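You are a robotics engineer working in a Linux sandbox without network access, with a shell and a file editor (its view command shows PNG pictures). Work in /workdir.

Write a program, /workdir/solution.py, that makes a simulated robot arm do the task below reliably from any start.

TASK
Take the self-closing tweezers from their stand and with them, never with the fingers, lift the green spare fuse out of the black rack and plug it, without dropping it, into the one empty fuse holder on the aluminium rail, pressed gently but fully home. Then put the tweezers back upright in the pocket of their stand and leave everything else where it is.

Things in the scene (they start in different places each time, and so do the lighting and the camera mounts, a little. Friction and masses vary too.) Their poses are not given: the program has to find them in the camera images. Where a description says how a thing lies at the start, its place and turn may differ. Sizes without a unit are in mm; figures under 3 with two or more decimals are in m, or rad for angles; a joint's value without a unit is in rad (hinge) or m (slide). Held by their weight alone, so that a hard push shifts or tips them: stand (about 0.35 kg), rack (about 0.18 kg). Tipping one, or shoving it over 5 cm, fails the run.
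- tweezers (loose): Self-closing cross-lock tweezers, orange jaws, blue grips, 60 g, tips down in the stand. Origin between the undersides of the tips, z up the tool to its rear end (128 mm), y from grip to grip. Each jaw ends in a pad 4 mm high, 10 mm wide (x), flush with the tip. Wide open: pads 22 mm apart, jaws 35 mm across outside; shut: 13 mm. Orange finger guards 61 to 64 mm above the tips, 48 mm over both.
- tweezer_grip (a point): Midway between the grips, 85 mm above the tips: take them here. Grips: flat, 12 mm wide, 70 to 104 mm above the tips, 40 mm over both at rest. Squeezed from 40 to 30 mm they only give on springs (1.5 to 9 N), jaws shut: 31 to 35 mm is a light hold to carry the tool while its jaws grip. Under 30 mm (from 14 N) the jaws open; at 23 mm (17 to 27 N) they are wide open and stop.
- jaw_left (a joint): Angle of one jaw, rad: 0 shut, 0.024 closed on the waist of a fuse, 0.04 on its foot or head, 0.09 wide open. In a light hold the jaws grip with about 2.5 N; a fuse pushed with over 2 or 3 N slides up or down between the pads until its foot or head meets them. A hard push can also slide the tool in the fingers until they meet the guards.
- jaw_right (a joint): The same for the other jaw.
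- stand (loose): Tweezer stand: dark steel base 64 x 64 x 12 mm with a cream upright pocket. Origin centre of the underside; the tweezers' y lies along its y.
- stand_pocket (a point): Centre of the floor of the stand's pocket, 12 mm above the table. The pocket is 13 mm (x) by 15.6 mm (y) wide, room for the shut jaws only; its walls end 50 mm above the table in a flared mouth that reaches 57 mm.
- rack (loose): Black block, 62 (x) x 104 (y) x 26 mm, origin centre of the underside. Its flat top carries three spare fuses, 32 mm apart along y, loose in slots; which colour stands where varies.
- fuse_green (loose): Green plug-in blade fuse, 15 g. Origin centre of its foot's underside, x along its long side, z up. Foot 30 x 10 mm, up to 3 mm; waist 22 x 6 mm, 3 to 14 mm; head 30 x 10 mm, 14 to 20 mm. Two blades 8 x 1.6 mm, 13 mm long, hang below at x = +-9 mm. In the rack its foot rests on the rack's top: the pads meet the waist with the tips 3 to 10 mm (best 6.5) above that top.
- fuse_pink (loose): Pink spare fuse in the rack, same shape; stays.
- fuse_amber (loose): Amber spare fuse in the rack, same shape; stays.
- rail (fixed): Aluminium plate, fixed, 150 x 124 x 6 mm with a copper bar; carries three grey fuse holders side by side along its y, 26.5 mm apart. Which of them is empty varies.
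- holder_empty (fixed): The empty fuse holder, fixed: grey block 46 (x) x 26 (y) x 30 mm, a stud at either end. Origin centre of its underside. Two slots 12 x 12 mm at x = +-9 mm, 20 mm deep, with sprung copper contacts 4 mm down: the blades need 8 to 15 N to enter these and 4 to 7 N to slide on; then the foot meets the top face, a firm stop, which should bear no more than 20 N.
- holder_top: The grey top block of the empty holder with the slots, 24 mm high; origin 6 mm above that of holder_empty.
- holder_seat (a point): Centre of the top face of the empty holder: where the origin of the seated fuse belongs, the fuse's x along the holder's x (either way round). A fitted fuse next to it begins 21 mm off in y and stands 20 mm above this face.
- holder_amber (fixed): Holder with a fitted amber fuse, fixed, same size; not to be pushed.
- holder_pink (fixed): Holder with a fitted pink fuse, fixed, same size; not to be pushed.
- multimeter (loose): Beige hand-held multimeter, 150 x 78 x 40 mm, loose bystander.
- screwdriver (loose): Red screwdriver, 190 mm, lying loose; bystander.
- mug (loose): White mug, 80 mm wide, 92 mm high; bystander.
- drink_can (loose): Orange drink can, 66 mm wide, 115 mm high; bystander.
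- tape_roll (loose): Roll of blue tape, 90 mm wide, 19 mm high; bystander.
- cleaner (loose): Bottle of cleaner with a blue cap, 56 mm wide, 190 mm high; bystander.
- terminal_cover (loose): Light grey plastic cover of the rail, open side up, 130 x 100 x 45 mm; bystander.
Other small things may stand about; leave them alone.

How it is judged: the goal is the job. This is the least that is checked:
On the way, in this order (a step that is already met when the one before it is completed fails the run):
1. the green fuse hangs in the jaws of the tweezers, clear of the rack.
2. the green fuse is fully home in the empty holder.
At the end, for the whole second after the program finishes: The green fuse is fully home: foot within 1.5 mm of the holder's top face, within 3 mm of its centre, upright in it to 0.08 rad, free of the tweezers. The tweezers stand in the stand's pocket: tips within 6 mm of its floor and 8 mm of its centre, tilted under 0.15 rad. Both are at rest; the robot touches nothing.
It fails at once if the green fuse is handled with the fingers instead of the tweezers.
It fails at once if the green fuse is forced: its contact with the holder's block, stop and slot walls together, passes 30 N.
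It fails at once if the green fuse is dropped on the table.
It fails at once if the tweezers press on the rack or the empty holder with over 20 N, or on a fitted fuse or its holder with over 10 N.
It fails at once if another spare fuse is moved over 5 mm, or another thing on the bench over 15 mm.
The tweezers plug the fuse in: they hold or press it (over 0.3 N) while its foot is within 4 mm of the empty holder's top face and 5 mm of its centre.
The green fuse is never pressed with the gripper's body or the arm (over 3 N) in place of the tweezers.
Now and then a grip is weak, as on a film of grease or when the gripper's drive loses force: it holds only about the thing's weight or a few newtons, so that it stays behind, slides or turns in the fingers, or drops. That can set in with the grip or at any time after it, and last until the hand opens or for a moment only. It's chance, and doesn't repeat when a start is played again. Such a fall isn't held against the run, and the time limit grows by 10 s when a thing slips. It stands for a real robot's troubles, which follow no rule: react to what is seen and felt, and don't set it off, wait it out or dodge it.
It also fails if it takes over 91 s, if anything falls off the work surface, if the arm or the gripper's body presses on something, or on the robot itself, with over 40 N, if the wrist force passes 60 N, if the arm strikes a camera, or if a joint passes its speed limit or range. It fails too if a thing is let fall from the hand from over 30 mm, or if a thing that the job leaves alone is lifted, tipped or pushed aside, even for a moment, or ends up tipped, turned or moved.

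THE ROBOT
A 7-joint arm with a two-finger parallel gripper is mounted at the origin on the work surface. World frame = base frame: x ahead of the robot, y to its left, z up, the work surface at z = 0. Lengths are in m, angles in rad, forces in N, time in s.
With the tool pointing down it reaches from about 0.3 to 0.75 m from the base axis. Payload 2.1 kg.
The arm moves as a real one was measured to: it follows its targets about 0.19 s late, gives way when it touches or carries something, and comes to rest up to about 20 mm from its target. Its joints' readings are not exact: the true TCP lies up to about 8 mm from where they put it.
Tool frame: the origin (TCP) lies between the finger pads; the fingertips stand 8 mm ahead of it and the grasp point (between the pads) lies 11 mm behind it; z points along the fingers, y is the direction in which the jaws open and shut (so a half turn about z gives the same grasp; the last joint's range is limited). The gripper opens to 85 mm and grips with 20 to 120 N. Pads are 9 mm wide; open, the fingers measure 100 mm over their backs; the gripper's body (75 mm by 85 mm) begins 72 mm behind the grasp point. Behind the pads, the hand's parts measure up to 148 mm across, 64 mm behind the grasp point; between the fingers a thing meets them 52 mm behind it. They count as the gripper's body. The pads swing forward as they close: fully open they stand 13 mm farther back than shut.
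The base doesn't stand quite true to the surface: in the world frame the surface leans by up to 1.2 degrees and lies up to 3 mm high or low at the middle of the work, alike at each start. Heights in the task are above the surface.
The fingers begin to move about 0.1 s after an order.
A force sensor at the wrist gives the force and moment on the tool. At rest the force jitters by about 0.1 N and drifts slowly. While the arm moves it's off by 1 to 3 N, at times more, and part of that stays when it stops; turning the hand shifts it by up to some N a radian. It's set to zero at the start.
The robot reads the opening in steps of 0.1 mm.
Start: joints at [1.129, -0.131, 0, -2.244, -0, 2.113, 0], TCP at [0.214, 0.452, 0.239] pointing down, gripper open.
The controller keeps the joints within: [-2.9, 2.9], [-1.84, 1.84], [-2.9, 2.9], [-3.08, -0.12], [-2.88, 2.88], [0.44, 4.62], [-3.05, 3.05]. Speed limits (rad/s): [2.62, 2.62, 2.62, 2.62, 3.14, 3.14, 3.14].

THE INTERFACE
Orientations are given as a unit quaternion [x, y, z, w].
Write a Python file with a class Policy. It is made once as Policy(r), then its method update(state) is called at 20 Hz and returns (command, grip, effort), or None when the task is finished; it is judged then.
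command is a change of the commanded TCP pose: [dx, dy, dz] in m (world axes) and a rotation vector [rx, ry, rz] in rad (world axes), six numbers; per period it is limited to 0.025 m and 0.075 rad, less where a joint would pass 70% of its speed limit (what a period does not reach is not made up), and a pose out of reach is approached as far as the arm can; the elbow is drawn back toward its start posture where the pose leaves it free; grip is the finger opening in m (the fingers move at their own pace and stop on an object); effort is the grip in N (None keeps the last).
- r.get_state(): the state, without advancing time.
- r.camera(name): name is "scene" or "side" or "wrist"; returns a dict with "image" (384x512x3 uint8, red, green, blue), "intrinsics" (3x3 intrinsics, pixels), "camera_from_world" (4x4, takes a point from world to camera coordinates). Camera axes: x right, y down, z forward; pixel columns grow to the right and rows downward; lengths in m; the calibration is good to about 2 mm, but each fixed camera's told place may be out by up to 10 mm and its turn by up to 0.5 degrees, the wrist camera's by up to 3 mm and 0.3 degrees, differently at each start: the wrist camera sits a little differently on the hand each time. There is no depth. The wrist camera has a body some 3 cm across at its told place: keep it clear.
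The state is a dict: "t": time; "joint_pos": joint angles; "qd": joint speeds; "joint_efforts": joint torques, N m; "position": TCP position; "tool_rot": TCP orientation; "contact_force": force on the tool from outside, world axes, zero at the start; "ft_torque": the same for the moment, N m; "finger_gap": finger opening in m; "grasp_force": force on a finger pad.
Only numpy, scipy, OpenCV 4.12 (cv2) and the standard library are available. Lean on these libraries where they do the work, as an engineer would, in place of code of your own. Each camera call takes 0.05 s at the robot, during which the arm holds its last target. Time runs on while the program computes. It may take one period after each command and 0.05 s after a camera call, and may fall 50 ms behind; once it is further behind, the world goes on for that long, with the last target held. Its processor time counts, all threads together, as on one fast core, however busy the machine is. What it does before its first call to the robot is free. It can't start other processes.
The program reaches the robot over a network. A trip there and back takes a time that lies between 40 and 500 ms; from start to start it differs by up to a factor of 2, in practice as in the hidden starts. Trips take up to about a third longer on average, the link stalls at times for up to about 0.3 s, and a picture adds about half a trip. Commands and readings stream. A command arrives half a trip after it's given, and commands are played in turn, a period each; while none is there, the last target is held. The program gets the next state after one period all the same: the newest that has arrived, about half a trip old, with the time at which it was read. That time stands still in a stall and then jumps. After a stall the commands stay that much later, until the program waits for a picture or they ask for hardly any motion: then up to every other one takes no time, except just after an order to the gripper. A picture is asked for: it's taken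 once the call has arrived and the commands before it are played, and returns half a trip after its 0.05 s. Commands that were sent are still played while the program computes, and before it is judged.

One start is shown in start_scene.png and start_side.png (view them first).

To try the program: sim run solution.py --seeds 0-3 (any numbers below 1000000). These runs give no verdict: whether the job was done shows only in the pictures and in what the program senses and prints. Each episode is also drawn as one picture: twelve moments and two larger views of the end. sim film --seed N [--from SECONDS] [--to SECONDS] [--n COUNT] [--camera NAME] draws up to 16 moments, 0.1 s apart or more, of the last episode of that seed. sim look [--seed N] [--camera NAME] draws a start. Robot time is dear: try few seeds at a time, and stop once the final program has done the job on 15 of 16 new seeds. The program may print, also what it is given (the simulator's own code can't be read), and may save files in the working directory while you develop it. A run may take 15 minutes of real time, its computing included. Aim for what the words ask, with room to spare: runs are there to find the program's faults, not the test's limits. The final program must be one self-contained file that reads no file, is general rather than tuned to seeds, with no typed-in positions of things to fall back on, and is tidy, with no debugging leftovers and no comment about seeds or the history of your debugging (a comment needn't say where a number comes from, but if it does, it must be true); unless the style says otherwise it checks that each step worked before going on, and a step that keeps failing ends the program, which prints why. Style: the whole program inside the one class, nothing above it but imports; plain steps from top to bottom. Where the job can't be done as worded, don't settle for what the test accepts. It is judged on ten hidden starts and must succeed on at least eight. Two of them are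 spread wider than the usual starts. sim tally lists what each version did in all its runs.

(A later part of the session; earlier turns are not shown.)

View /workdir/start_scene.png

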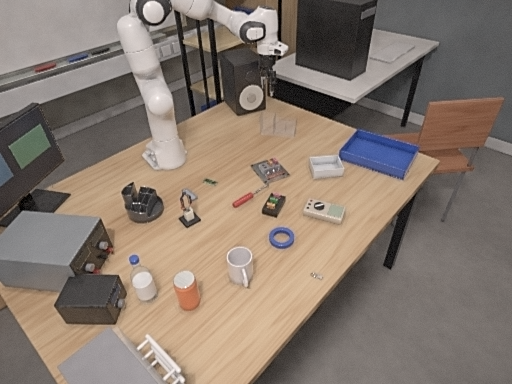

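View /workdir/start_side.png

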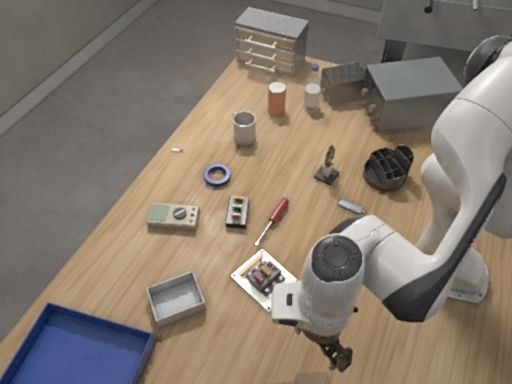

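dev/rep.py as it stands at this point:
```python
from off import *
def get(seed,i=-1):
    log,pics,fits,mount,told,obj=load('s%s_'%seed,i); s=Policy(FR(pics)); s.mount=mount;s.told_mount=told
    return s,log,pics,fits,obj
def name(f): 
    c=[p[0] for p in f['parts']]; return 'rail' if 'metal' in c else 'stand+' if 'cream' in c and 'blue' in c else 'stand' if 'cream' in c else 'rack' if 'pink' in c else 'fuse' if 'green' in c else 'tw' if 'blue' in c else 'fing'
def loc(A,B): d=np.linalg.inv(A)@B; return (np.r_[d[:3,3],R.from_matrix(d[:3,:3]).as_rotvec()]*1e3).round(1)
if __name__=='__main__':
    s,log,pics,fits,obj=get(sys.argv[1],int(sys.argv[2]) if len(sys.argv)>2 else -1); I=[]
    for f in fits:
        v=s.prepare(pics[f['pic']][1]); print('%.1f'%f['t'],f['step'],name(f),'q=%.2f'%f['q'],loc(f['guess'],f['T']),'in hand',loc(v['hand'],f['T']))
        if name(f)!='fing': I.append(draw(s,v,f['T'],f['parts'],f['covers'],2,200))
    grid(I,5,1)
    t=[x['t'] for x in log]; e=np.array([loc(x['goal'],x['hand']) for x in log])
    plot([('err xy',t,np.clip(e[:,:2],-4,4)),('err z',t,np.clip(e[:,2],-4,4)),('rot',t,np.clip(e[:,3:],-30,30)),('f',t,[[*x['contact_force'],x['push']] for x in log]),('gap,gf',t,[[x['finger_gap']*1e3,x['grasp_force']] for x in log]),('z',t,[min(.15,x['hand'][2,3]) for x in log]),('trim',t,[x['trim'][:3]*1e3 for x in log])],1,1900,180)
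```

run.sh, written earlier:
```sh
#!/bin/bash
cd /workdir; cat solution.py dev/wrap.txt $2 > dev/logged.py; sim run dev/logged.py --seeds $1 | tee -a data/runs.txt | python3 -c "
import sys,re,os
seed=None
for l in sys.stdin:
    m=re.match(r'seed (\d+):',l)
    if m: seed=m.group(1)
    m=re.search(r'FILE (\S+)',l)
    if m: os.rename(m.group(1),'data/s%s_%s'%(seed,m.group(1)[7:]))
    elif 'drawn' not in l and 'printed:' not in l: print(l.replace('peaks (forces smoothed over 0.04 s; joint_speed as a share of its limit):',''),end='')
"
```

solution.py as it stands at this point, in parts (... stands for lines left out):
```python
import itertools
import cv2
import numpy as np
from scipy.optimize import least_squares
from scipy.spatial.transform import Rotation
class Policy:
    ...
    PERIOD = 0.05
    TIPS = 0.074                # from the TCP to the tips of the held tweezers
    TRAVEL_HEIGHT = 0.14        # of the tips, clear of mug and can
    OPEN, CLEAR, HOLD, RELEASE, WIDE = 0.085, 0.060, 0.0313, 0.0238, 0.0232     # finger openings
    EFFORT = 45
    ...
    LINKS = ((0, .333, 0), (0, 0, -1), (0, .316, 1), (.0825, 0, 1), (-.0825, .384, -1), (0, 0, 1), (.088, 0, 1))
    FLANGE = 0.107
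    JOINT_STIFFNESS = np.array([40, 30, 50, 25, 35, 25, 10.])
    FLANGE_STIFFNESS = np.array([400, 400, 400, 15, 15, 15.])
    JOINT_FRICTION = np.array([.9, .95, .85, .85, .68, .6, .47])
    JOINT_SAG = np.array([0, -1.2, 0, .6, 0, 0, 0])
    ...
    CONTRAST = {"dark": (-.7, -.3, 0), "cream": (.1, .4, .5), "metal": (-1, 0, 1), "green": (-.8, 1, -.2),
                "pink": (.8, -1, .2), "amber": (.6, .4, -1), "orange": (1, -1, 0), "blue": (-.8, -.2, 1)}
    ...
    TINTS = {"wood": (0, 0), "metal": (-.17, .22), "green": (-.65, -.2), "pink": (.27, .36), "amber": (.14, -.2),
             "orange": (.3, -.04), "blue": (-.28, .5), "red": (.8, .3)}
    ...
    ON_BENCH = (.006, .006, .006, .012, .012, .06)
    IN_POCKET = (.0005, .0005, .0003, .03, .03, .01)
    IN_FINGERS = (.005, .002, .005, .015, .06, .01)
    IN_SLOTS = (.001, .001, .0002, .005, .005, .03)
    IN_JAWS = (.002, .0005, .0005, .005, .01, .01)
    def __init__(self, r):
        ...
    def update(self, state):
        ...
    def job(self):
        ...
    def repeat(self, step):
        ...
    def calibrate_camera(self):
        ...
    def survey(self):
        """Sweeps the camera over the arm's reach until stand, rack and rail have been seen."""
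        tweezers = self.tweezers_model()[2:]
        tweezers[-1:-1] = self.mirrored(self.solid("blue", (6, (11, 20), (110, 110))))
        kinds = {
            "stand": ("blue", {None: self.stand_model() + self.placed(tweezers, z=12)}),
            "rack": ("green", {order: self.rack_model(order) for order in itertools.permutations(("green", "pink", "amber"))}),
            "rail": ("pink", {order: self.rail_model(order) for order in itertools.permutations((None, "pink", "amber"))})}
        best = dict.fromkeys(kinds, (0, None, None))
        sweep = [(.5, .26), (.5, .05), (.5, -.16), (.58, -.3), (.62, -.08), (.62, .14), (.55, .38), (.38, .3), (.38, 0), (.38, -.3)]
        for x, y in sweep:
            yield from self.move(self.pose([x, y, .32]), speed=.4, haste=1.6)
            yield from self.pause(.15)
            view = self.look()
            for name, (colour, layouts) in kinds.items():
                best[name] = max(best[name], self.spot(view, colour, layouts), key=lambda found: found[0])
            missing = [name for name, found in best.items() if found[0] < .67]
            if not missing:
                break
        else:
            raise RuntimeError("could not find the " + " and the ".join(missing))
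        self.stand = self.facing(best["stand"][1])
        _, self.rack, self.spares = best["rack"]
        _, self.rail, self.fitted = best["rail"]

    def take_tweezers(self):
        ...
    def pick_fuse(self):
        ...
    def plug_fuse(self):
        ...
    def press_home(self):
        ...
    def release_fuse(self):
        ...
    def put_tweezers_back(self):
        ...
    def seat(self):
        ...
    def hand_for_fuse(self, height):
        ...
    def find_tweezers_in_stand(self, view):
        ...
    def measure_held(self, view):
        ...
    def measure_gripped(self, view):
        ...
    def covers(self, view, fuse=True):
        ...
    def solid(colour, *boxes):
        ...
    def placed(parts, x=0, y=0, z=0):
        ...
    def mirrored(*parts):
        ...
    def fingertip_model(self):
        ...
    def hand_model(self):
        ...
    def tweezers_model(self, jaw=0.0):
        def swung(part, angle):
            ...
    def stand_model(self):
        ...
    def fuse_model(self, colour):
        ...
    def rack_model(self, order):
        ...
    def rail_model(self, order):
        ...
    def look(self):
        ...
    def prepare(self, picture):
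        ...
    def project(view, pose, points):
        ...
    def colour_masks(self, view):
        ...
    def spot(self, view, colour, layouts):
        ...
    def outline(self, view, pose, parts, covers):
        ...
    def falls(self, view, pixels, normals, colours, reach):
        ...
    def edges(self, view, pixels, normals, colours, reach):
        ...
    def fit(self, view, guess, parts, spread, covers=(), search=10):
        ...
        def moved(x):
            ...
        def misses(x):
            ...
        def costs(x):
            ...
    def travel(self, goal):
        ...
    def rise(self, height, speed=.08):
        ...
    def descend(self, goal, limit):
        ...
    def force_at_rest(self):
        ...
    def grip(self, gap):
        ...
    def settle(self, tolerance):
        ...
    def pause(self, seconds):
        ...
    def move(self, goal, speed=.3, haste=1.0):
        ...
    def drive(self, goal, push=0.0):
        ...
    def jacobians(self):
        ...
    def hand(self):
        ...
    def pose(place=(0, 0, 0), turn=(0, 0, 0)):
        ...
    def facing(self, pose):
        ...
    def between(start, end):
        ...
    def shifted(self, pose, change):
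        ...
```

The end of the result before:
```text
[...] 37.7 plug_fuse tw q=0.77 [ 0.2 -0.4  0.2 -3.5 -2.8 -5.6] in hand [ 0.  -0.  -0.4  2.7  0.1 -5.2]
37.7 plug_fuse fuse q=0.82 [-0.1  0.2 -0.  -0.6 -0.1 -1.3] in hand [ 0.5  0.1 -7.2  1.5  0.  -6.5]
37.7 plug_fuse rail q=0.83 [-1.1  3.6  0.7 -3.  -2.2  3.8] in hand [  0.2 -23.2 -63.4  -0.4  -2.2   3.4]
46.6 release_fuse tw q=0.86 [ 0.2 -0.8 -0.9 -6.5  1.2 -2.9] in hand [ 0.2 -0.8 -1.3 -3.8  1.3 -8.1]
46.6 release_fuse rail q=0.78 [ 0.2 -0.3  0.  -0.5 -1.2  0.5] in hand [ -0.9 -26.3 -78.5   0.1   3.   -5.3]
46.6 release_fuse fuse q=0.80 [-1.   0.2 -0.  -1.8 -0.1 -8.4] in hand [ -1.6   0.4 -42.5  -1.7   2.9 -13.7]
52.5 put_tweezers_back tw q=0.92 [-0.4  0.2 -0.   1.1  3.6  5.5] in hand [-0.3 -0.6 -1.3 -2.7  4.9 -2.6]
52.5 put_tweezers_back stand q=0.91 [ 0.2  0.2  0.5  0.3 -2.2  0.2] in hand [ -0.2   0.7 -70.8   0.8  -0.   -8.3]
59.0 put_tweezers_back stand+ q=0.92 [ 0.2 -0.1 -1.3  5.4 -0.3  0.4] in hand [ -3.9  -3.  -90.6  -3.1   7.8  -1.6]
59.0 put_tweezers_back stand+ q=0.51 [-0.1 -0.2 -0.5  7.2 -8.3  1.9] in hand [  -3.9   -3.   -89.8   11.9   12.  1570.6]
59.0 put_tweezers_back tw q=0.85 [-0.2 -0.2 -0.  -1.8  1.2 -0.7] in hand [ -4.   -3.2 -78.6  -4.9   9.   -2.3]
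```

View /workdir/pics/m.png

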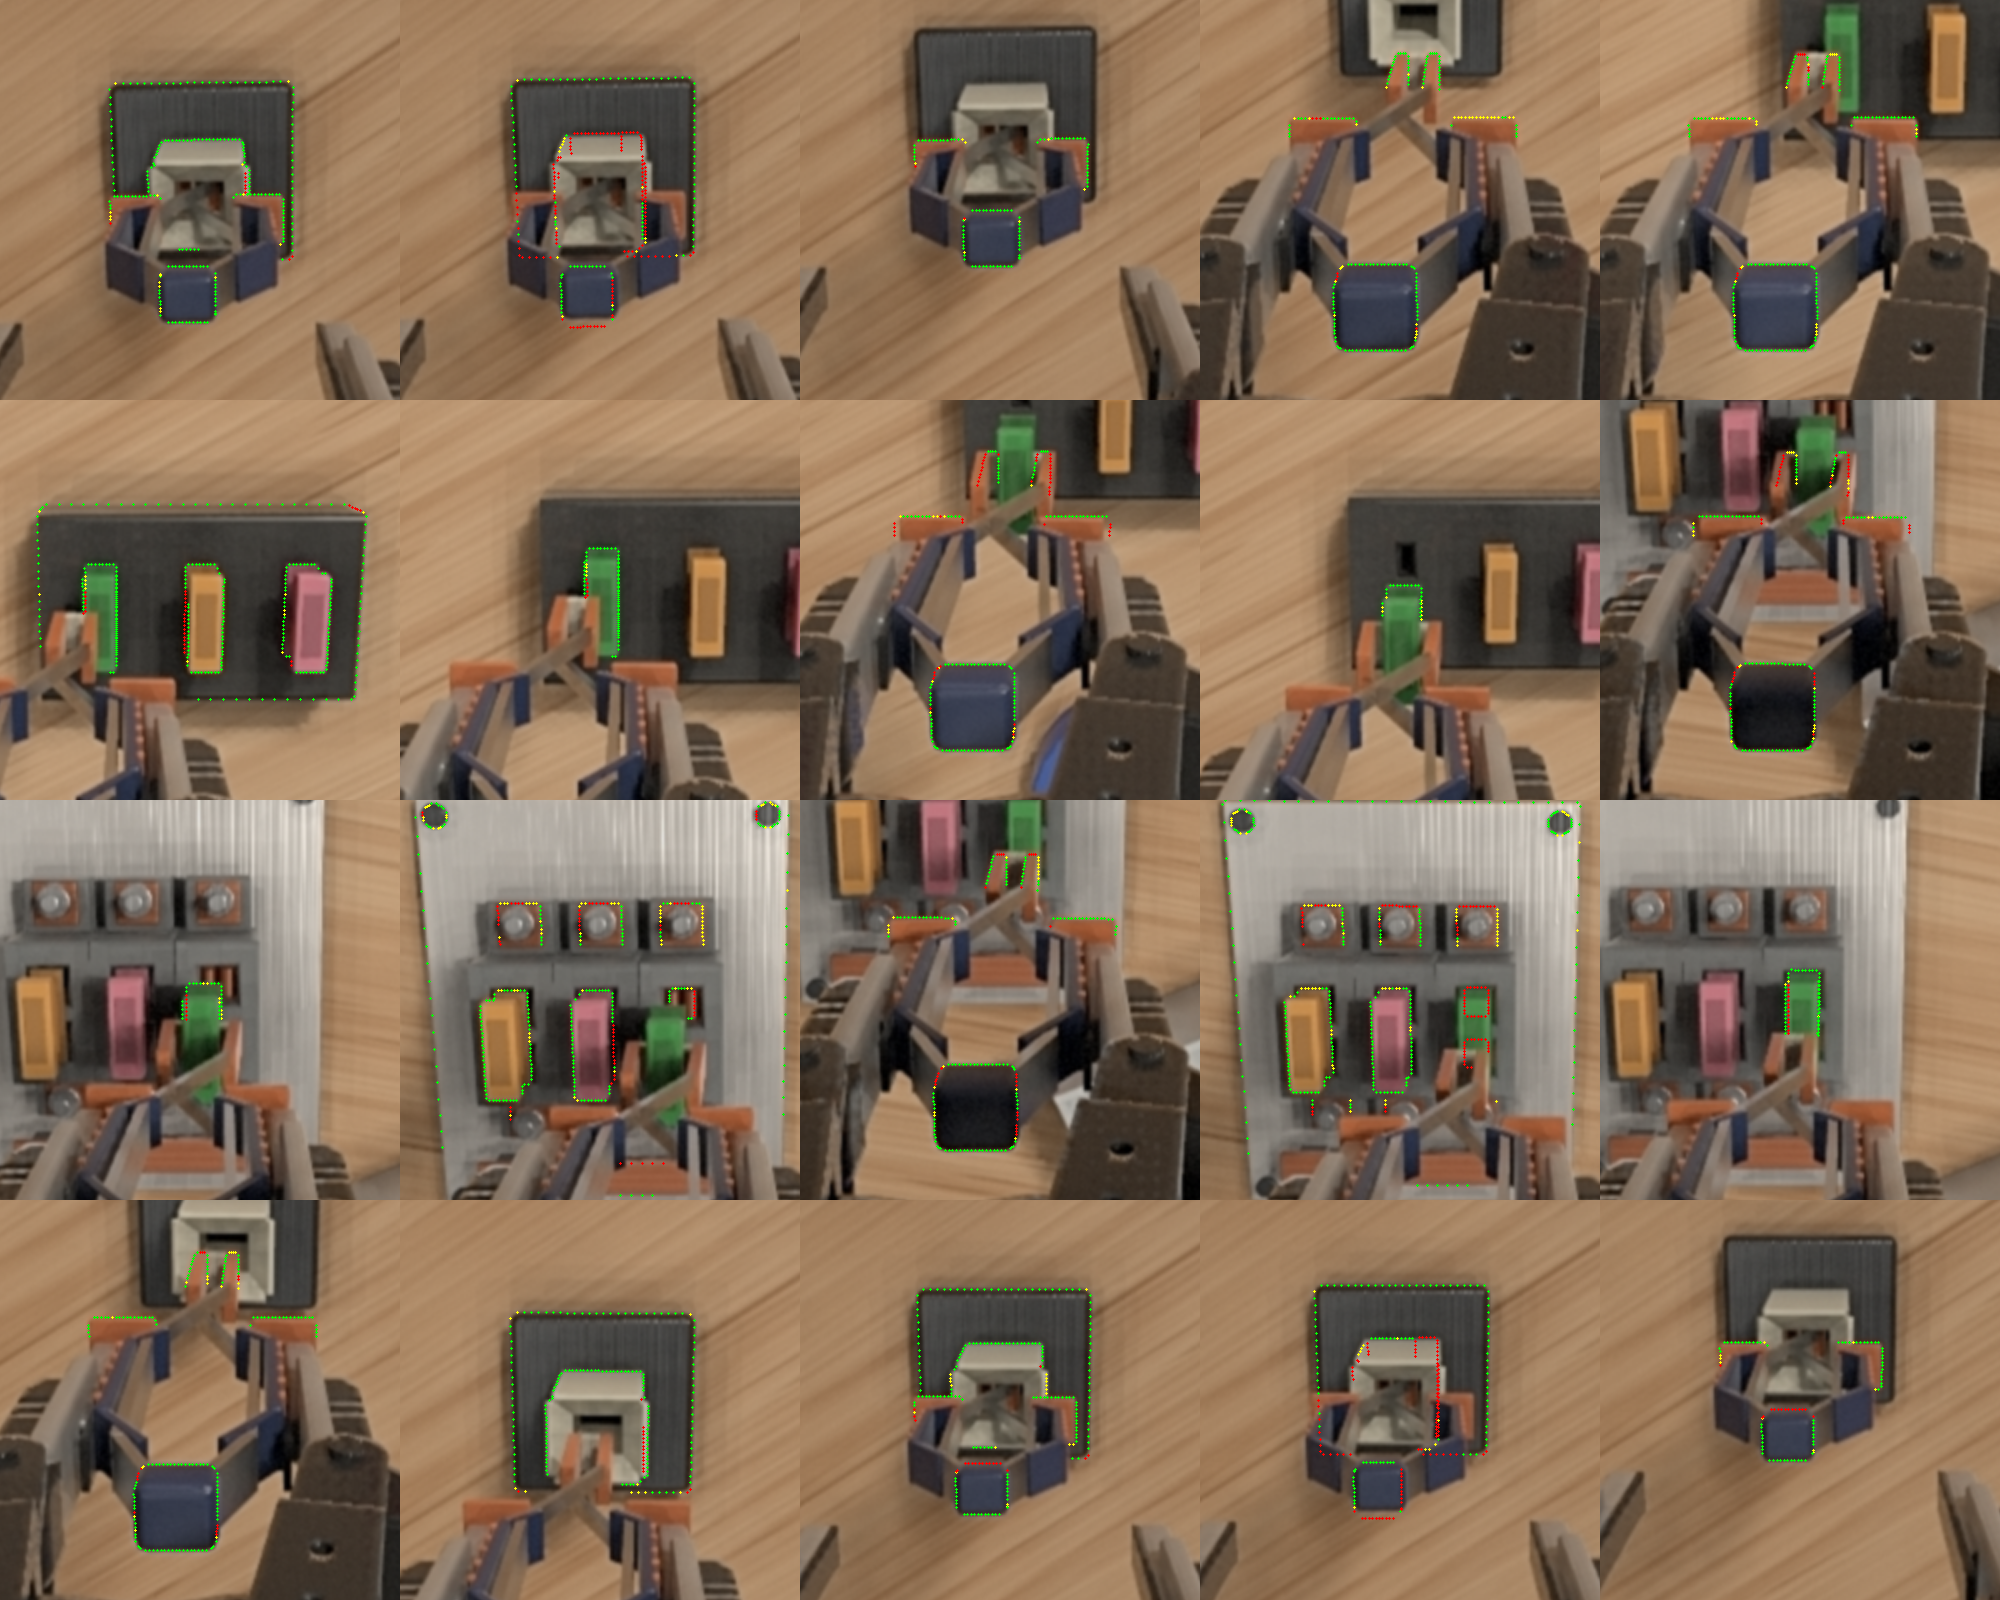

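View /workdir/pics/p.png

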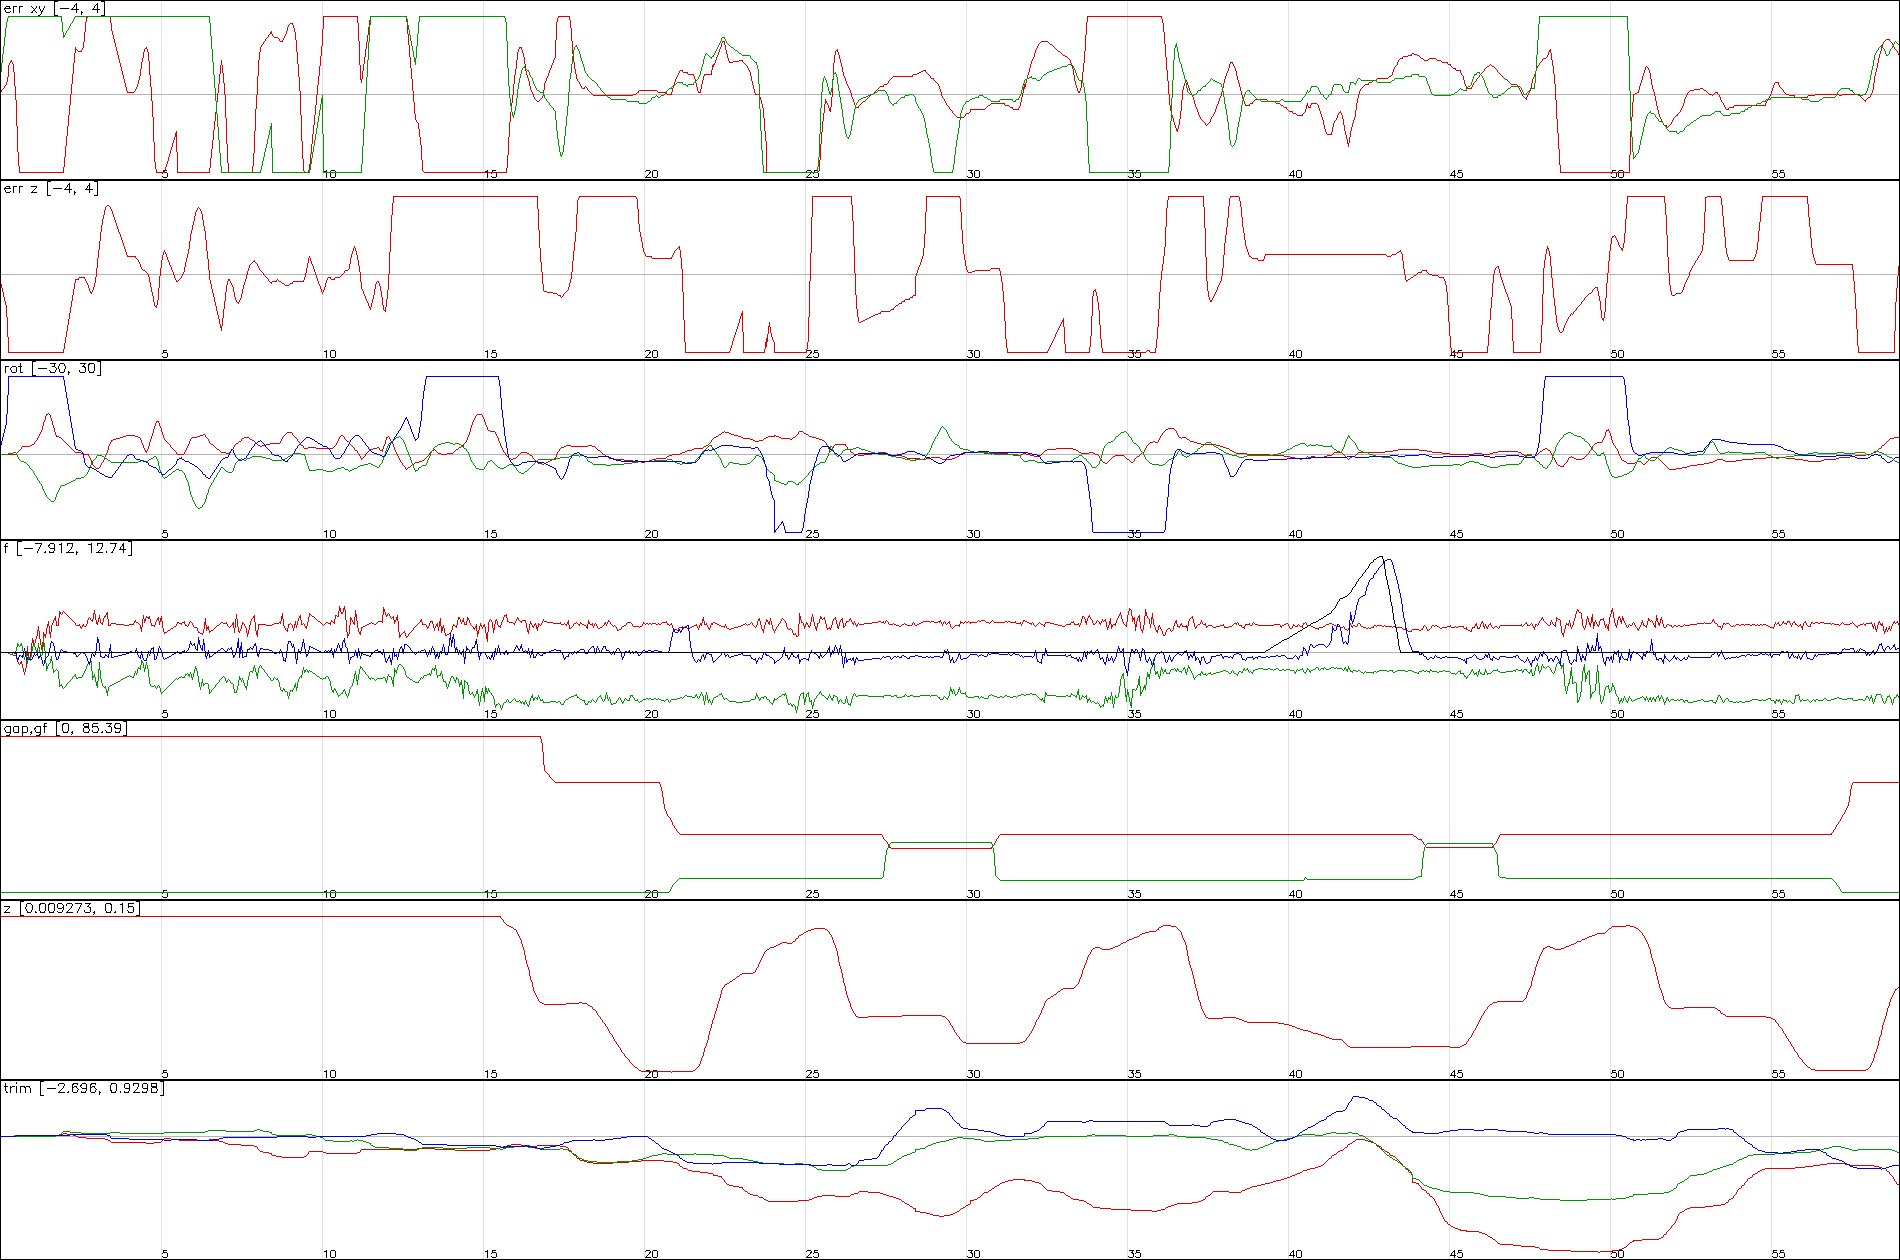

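```bash
cd /workdir; cat > dev/press.py <<'E'
from rep import *
s,log,pics,fits,obj=get(sys.argv[1],int(sys.argv[2]) if len(sys.argv)>2 else -1)
s.__dict__.update(obj); s.rail=[f for f in fits if name(f)=='rail'][0]['T']
for x in [x for x in log if x['push']>0][::2]: print('%.2f'%x['t'],loc(s.seat(),x['hand']@x['held']),x['contact_force'].round(1),round(x['push'],1),round(x['grasp_force'],1))
grid([p[1]['image'] for p in pics[1:9]],4,1)
E
python3 dev/press.py 0; sim film --seed 0 --from 38 --to 47 --n 8 --camera wrist
```

View /workdir/pics/m.png

```text
39.29 [-0.9 -0.5 23.5  0.9 -0.4 -1.1] [ 3.5 -2.3 -0.8] 0.1 6.2
39.39 [-0.9 -0.5 23.5  0.8 -0.3 -1.1] [ 3.5 -2.1 -0.6] 0.4 6.2
39.48 [-0.9 -0.5 23.4  0.7 -0.3 -1. ] [ 3.5 -2.3 -0.6] 0.6 6.2
39.59 [-0.9 -0.5 23.4  0.7 -0.2 -1. ] [ 3.6 -2.2 -0.6] 0.9 6.2
39.69 [-1.  -0.5 23.1  0.6  0.2 -0.9] [ 3.7 -2.3 -0.5] 1.1 6.2
39.79 [-1.1 -0.5 22.7  0.5  0.6 -0.8] [ 3.3 -2.5 -0.4] 1.4 6.2
39.89 [-1.2 -0.5 22.1  0.4  1.1 -0.7] [ 3.6 -2.5 -0.4] 1.6 6.2
39.99 [-1.3 -0.5 21.4  0.1  1.7 -0.7] [ 3.8 -2.3 -0.8] 1.9 6.2
40.08 [-1.4 -0.5 20.7 -0.1  2.2 -0.6] [ 3.1 -2.4 -0.9] 2.1 6.2
40.18 [-1.5 -0.5 19.8 -0.3  2.8 -0.5] [ 3.7 -2.4 -0.7] 2.4 6.2
40.29 [-1.6 -0.6 18.6 -0.6  3.4 -0.5] [ 3.4 -2.3 -0.7] 2.6 6.2
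40.38 [-1.6 -0.6 17.6 -0.9  4.  -0.4] [ 3.4 -2.3 -0.4] 2.9 6.2
40.49 [-1.6 -0.3 16.4 -0.6  4.2 -0.4] [ 3.8 -2.5  0.6] 3.1 6.2
40.59 [-1.1  0.1 16.2  0.3  2.9 -0.4] [ 3.6 -2.1 -0.4] 3.4 7.0
40.69 [-1.2  0.1 15.1 -0.   3.6 -0.3] [ 3.6 -2.6  1.1] 3.6 6.7
40.79 [-1.   0.3 14.   0.   3.4 -0.2] [ 3.3 -2.3  0.6] 3.9 6.7
40.89 [-1.   0.2 13.3 -0.2  3.5 -0.1] [ 3.2 -2.   0.9] 4.1 6.7
40.99 [-1.4  0.  12.6 -0.1  3.3 -0.1] [ 3.3 -2.5  1. ] 4.4 6.7
41.09 [-1.9 -0.3 11.5 -0.   3.1 -0. ] [ 3.4 -2.3  1.1] 4.6 6.7
41.19 [-2.5 -0.4 10.5  0.3  2.9 -0. ] [ 3.6 -2.3  0.6] 4.9 6.7
41.29 [-2.6 -0.2  9.6  0.5  3.   0.1] [ 3.8 -2.2  1. ] 5.1 6.7
41.39 [-2.3  0.1  8.4  1.   2.6  0.1] [ 3.7 -2.1  3.5] 5.6 6.8
41.49 [-1.8  0.3  8.3  1.6  1.4  0.1] [ 3.4 -2.1  3. ] 6.1 6.8
41.58 [-1.6  0.3  8.3  1.7  0.9  0.1] [ 3.5 -2.2  3.7] 6.7 6.8
41.69 [-1.6  0.2  7.5  1.4  1.4  0. ] [ 3.3 -2.3  1.7] 7.2 6.7
41.79 [-2.5 -0.1  4.8  0.   4.6  0.1] [ 2.9 -2.   1.4] 7.4 6.7
41.89 [-3.2 -0.1  1.6 -1.   7.3  0.2] [ 3.  -1.9  1.3] 7.7 6.7
41.99 [-2.2  0.5  1.3  0.2  5.2  0.3] [ 3.2 -2.7  3.7] 8.3 6.8
42.09 [-1.7  0.3  1.2  0.4  4.2  0.1] [ 3.4 -2.4  5.2] 8.9 6.8
42.19 [-0.7  0.6  1.1  1.5  2.  -0. ] [ 3.8 -2.5  6.8] 9.5 6.8
42.29 [-0.2  0.5  1.   1.9  0.9 -0.1] [ 3.5 -2.7  7.4] 10.1 6.8
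42.39 [-0.   0.5  1.   1.8  0.6 -0. ] [ 3.3 -2.6  7.7] 10.7 6.8
42.49 [-0.   0.5  0.9  1.8  0.3  0.1] [ 3.2 -2.7  9. ] 11.3 6.8
42.59 [ 0.1  0.6  0.9  1.9 -0.2  0.2] [ 3.3 -2.7  9.8] 11.8 6.8
42.69 [ 0.2  0.5  0.8  1.8 -0.6  0.3] [ 3.5 -2.5 10.4] 12.2 6.8
42.79 [ 0.2  0.5  0.8  1.8 -0.9  0.4] [ 3.5 -2.6 10.9] 12.6 6.8
42.89 [ 0.2  0.5  0.7  1.9 -1.   0.5] [ 3.5 -2.4 11.5] 12.7 6.8
42.99 [ 0.3  0.5  0.7  1.9 -1.1  0.5] [ 3.5 -2.4 11.8] 11.6 6.8
43.09 [ 0.3  0.5  0.7  2.  -1.3  0.5] [ 3.4 -2.6 12.3] 9.3 6.8
43.19 [ 0.4  0.5  0.7  2.1 -1.4  0.5] [ 3.5 -2.4 12.3] 7.0 6.8
43.28 [ 0.6  0.6  0.7  2.4 -2.1  0.6] [ 3.4 -2.7 11.3] 4.6 6.8
43.39 [ 1.   0.6  0.8  2.7 -3.   0.5] [ 3.3 -2.4  9.3] 2.3 6.8
picture: /workdir/pics/part_0_0.png
```

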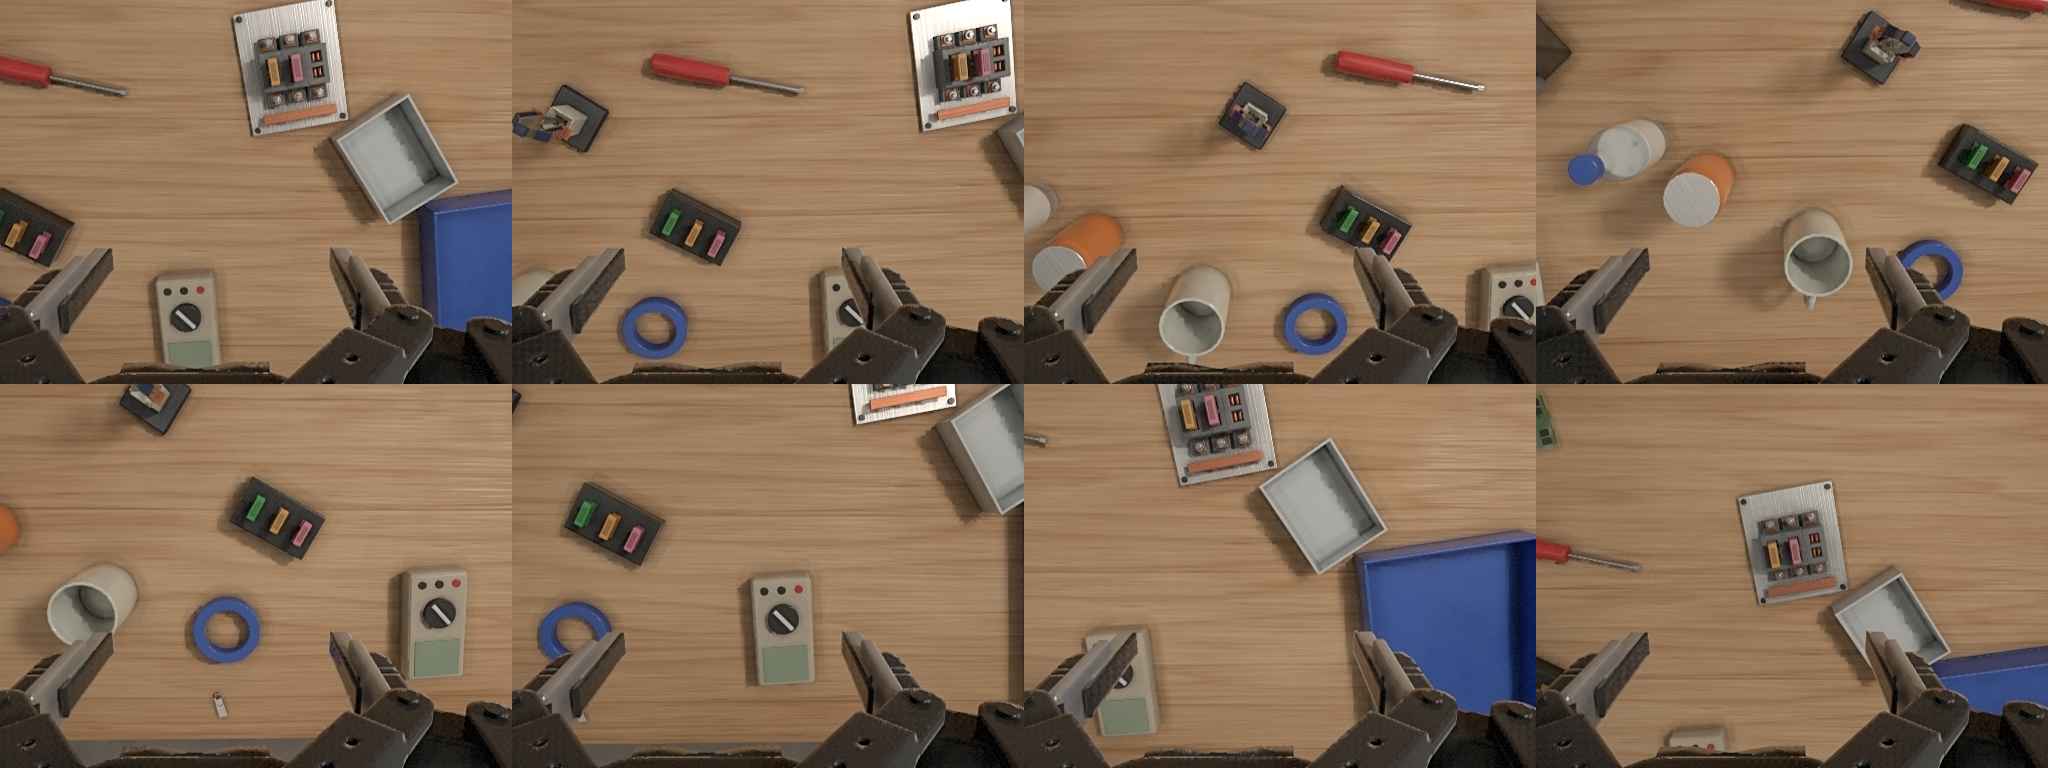

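View /workdir/pics/part_0_0.png

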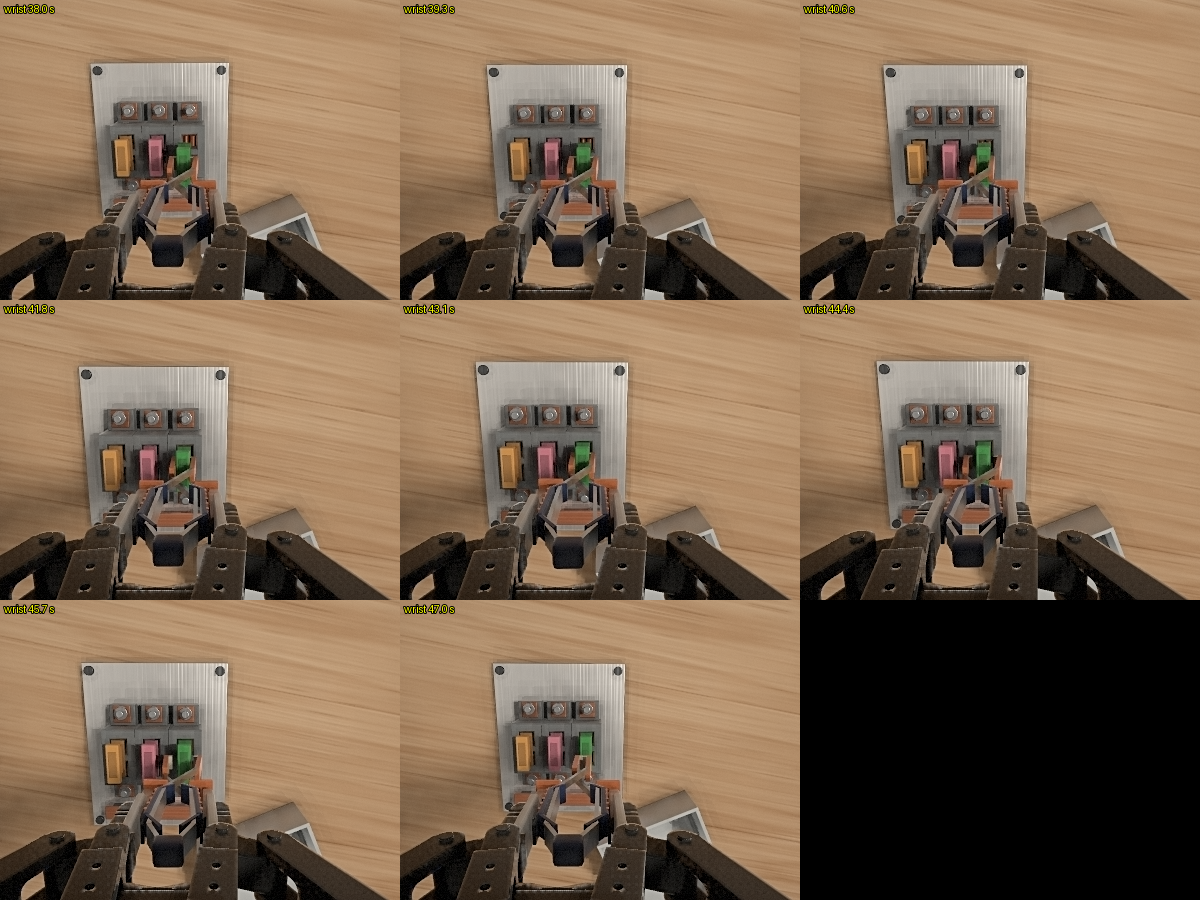

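```bash
cd /workdir; sed -i 's/found\[0\] < .67/found[0] < .62/' solution.py; cat > dev/cal.txt <<'E'
    def touch(s,target,label):
        yield from s.move(target@s.pose([0,0,.012])@np.linalg.inv(s.held),speed=.05); yield from s.settle(.001)
        f0=yield from s.force_at_rest(); out=[]
        for c in s.move(target@s.pose([0,0,-.016])@np.linalg.inv(s.held),speed=.012):
            yield c
            f=s.state['contact_force'][2]-f0; out.append(((np.linalg.inv(target)@s.hand()@s.held)[2,3]*1e3,f))
            if f>4: break
        print(label,np.array(out[-14:]).T)
        s.path[-1]=s.hand(); yield from s.rise(.03)
    def job(s):
        s.calibrate_camera()
        yield from s.survey()
        yield from s.repeat(s.take_tweezers)
        slot=s.pose([0,.032*(s.spares.index('green')-1),.026])
        yield from s.travel(s.facing(s.rack@slot)@s.pose([0,0,.036])@np.linalg.inv(s.held)); yield from s.settle(.003)
        v=s.look(); s.measure_held(v); s.rack,q=s.fit(v,s.rack,s.rack_model(s.spares),s.ON_BENCH,s.covers(v),search=16)
        T=s.facing(s.rack@s.pose([0,.016,.026]))
        yield from s.move(T@s.pose([0,0,.036])@np.linalg.inv(s.held)); yield from s.settle(.001)
        yield from s.touch(T,'rack')
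        yield from s.travel(s.seat()@s.pose([0,0,.03])@np.linalg.inv(s.held)); yield from s.settle(.003)
        v=s.look(); s.measure_held(v); s.rail,q=s.fit(v,s.rail,s.rail_model(s.fitted),s.ON_BENCH,s.covers(v),search=16)
        yield from s.touch(s.seat(),'seat')
        yield from s.repeat(s.pick_fuse)
        yield from s.repeat(s.plug_fuse)
        yield from s.repeat(s.release_fuse)
        yield from s.move(s.seat()@s.pose([-.02,0,.07])@s.pose(turn=[0,-.7,0])@s.pose([.035,0,0])); yield from s.pause(.5); s.look()
E
dev/run.sh 0-1 dev/cal.txt; python3 dev/press.py 1; python3 -c "
import sys;sys.path.insert(0,'dev')
from rep import *
grid([get(k)[2][-1][1]['image'][:300,80:380] for k in (0,1)],2,3)"
```

View /workdir/pics/m.png

```text
seed 0: ran (63.28 s, 0.24 s of it while the program computed)
   {'wrist_N': 12.04, 'joint_speed': 0.69}
    rack [[-1.7 -2.  -2.3 -2.7 -2.8 -2.7 -2.7 -2.8 -2.8 -2.8 -2.8 -2.8 -2.9 -2.9]
     [ 0.3  0.1  0.   0.4  1.4  1.7  1.7  2.   2.6  3.   3.3  3.5  3.8  4.1]]
    seat [[-0.7 -1.3 -2.  -2.3 -2.2 -2.2 -2.2 -2.2 -2.3 -2.3 -2.3 -2.3 -2.3 -2.3]
     [ 0.2  0.4 -0.   2.9  1.9  1.5  1.7  2.1  2.5  2.9  3.5  3.8  4.   4.5]]
seed 1: ran (63.93 s, 0.42 s of it while the program computed)
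   {'wrist_N': 12.85, 'joint_speed': 0.58}
    rack [[-2.5 -3.  -3.7 -4.2 -4.2 -4.2 -4.2 -4.2 -4.2 -4.2 -4.3 -4.3 -4.3 -4.3]
     [-0.5 -0.3 -0.4  3.2  1.2  1.5  2.1  2.3  2.4  2.7  3.3  3.5  3.8  4.1]]
    seat [[ 1.4  0.7  0.2 -0.5 -1.1 -1.7 -1.7 -1.6 -1.7 -1.7 -1.7 -1.7 -1.7 -1.7]
     [ 0.2  0.3  0.4 -0.2  0.3  3.   2.4  2.5  2.4  2.6  3.   3.3  3.7  4.1]]
2 run
53.31 [-0.6 -0.8 23.6 -6.  -3.2 -0.3] [-4.3  0.7 -0.2] 0.1 6.2
53.41 [-0.6 -0.8 23.5 -6.  -3.1 -0.3] [-4.4  0.5 -0.2] 0.4 6.2
53.51 [-0.6 -0.7 23.5 -5.9 -3.1 -0.4] [-4.5  0.7 -0.4] 0.6 6.2
53.61 [-0.6 -0.7 23.4 -6.  -2.9 -0.5] [-4.5  0.6 -0.1] 0.9 6.2
53.70 [-0.6 -0.6 23.  -5.9 -2.9 -0.6] [-4.3  0.5 -0.2] 1.1 6.2
53.81 [-0.6 -0.5 22.2 -5.9 -2.6 -0.7] [-4.6  0.4 -0.5] 1.4 6.2
53.91 [-0.7 -0.5 21.4 -6.2 -2.1 -0.8] [-4.5  0.1 -0.1] 1.6 6.2
54.00 [-0.8 -0.6 20.7 -6.5 -1.6 -0.9] [-4.2  0.5 -0.3] 1.9 6.2
54.11 [-0.8 -0.6 19.8 -6.9 -1.2 -0.9] [-4.4 -0.  -0.4] 2.1 6.2
54.21 [-0.9 -0.6 18.8 -7.2 -0.7 -1. ] [-4.5  0.9 -0.2] 2.4 6.2
54.30 [-0.9 -0.6 17.7 -7.6 -0.2 -1. ] [-4.4  0.6  0. ] 2.6 6.2
54.40 [-0.8 -0.3 16.6 -7.3 -0.2 -1. ] [-4.2  0.2  0.1] 2.9 6.2
54.51 [-0.3  0.5 16.3 -5.5 -1.5 -1. ] [-4.4  0.8  0.2] 3.3 7.0
54.61 [-0.4  0.3 15.4 -6.1 -0.8 -1. ] [-4.5  0.3  0.8] 3.6 6.7
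54.71 [-0.3  0.4 14.6 -6.1 -0.9 -1.2] [-4.1  0.4  0.8] 3.8 6.7
54.81 [-0.5  0.1 13.9 -6.1 -0.8 -1.3] [-4.2  0.6  1.2] 4.0 6.7
54.89 [-0.7 -0.1 13.3 -6.1 -0.8 -1.2] [-4.2  0.6  0.9] 4.3 6.7
55.00 [-1.1 -0.5 12.5 -6.  -0.9 -1.1] [-4.   1.1  1.1] 4.6 6.7
55.11 [-1.4 -0.6 11.8 -5.7 -1.3 -1. ] [-4.4  0.9  1.2] 4.8 6.7
55.21 [-1.5 -0.5 10.9 -5.5 -1.2 -0.7] [-4.4  1.2  1. ] 5.0 6.7
55.31 [-1.5 -0.4  9.3 -5.8 -0.7 -0.6] [-3.8  1.1  1.1] 5.3 6.7
55.41 [-1.   0.2  8.2 -4.9 -1.4 -0.5] [-4.4  0.8  4. ] 5.9 6.8
55.51 [-0.5  0.1  8.2 -4.8 -1.8 -1.2] [-4.3  1.   3.4] 6.5 6.8
55.61 [ 0.1 -0.   8.  -4.4 -2.5 -2.1] [-4.4  1.1  3.8] 7.1 6.8
55.71 [-0.2 -0.2  6.4 -5.4 -1.3 -1.9] [-4.   0.9  1.6] 7.5 6.7
55.80 [-1.  -0.3  3.7 -7.   1.2 -1.5] [-4.1  0.5  1.9] 7.8 6.7
55.91 [-1.7 -0.1  1.  -8.2  2.7 -0.6] [-4.8  1.6  8. ] 8.2 6.8
56.01 [-1.1  0.3  1.1 -6.9  1.2 -0.8] [-4.3  0.8  5. ] 8.8 6.8
56.11 [-0.6  0.2  1.1 -6.3  0.5 -1.4] [-4.2  0.8  6.3] 9.4 6.8
56.21 [ 0.1  0.6  1.  -4.8 -1.1 -1.8] [-4.5  0.6  8. ] 10.0 6.8
56.31 [ 0.4  0.6  0.9 -4.3 -1.6 -2.1] [-4.8  0.7  8.7] 10.6 6.8
56.40 [ 0.5  0.6  0.9 -4.1 -1.9 -2.2] [-4.8  0.7  9.5] 11.2 6.8
56.49 [ 0.7  0.5  0.8 -3.9 -2.2 -2.6] [-4.6  0.5  9.8] 11.8 6.8
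56.59 [ 1.1  0.3  0.8 -3.6 -2.7 -3.2] [-4.4  0.6 10.2] 12.3 6.8
56.70 [ 1.2  0.3  0.7 -3.3 -3.1 -3.4] [-4.4  0.8 10.8] 12.7 6.8
56.81 [ 1.   0.5  0.7 -3.4 -3.1 -2.8] [-4.5  0.6 12. ] 12.9 6.8
56.91 [ 0.9  0.6  0.7 -3.4 -3.  -2.5] [-4.6  0.5 12.5] 13.0 6.8
57.01 [ 0.8  0.6  0.7 -3.5 -3.  -2.3] [-4.8  0.5 12.9] 11.8 6.8
57.11 [ 0.7  0.6  0.6 -3.6 -3.  -2.3] [-4.7  0.6 13.1] 9.4 6.8
57.20 [ 0.8  0.5  0.6 -3.6 -3.1 -2.4] [-4.7  0.8 13. ] 7.1 6.8
57.31 [ 1.   0.7  0.7 -3.2 -3.5 -2.5] [-4.6  0.7 12. ] 4.7 6.8
57.41 [ 1.2  0.8  0.8 -2.6 -4.1 -2.5] [-4.8  0.4 10.6] 2.4 6.8
```

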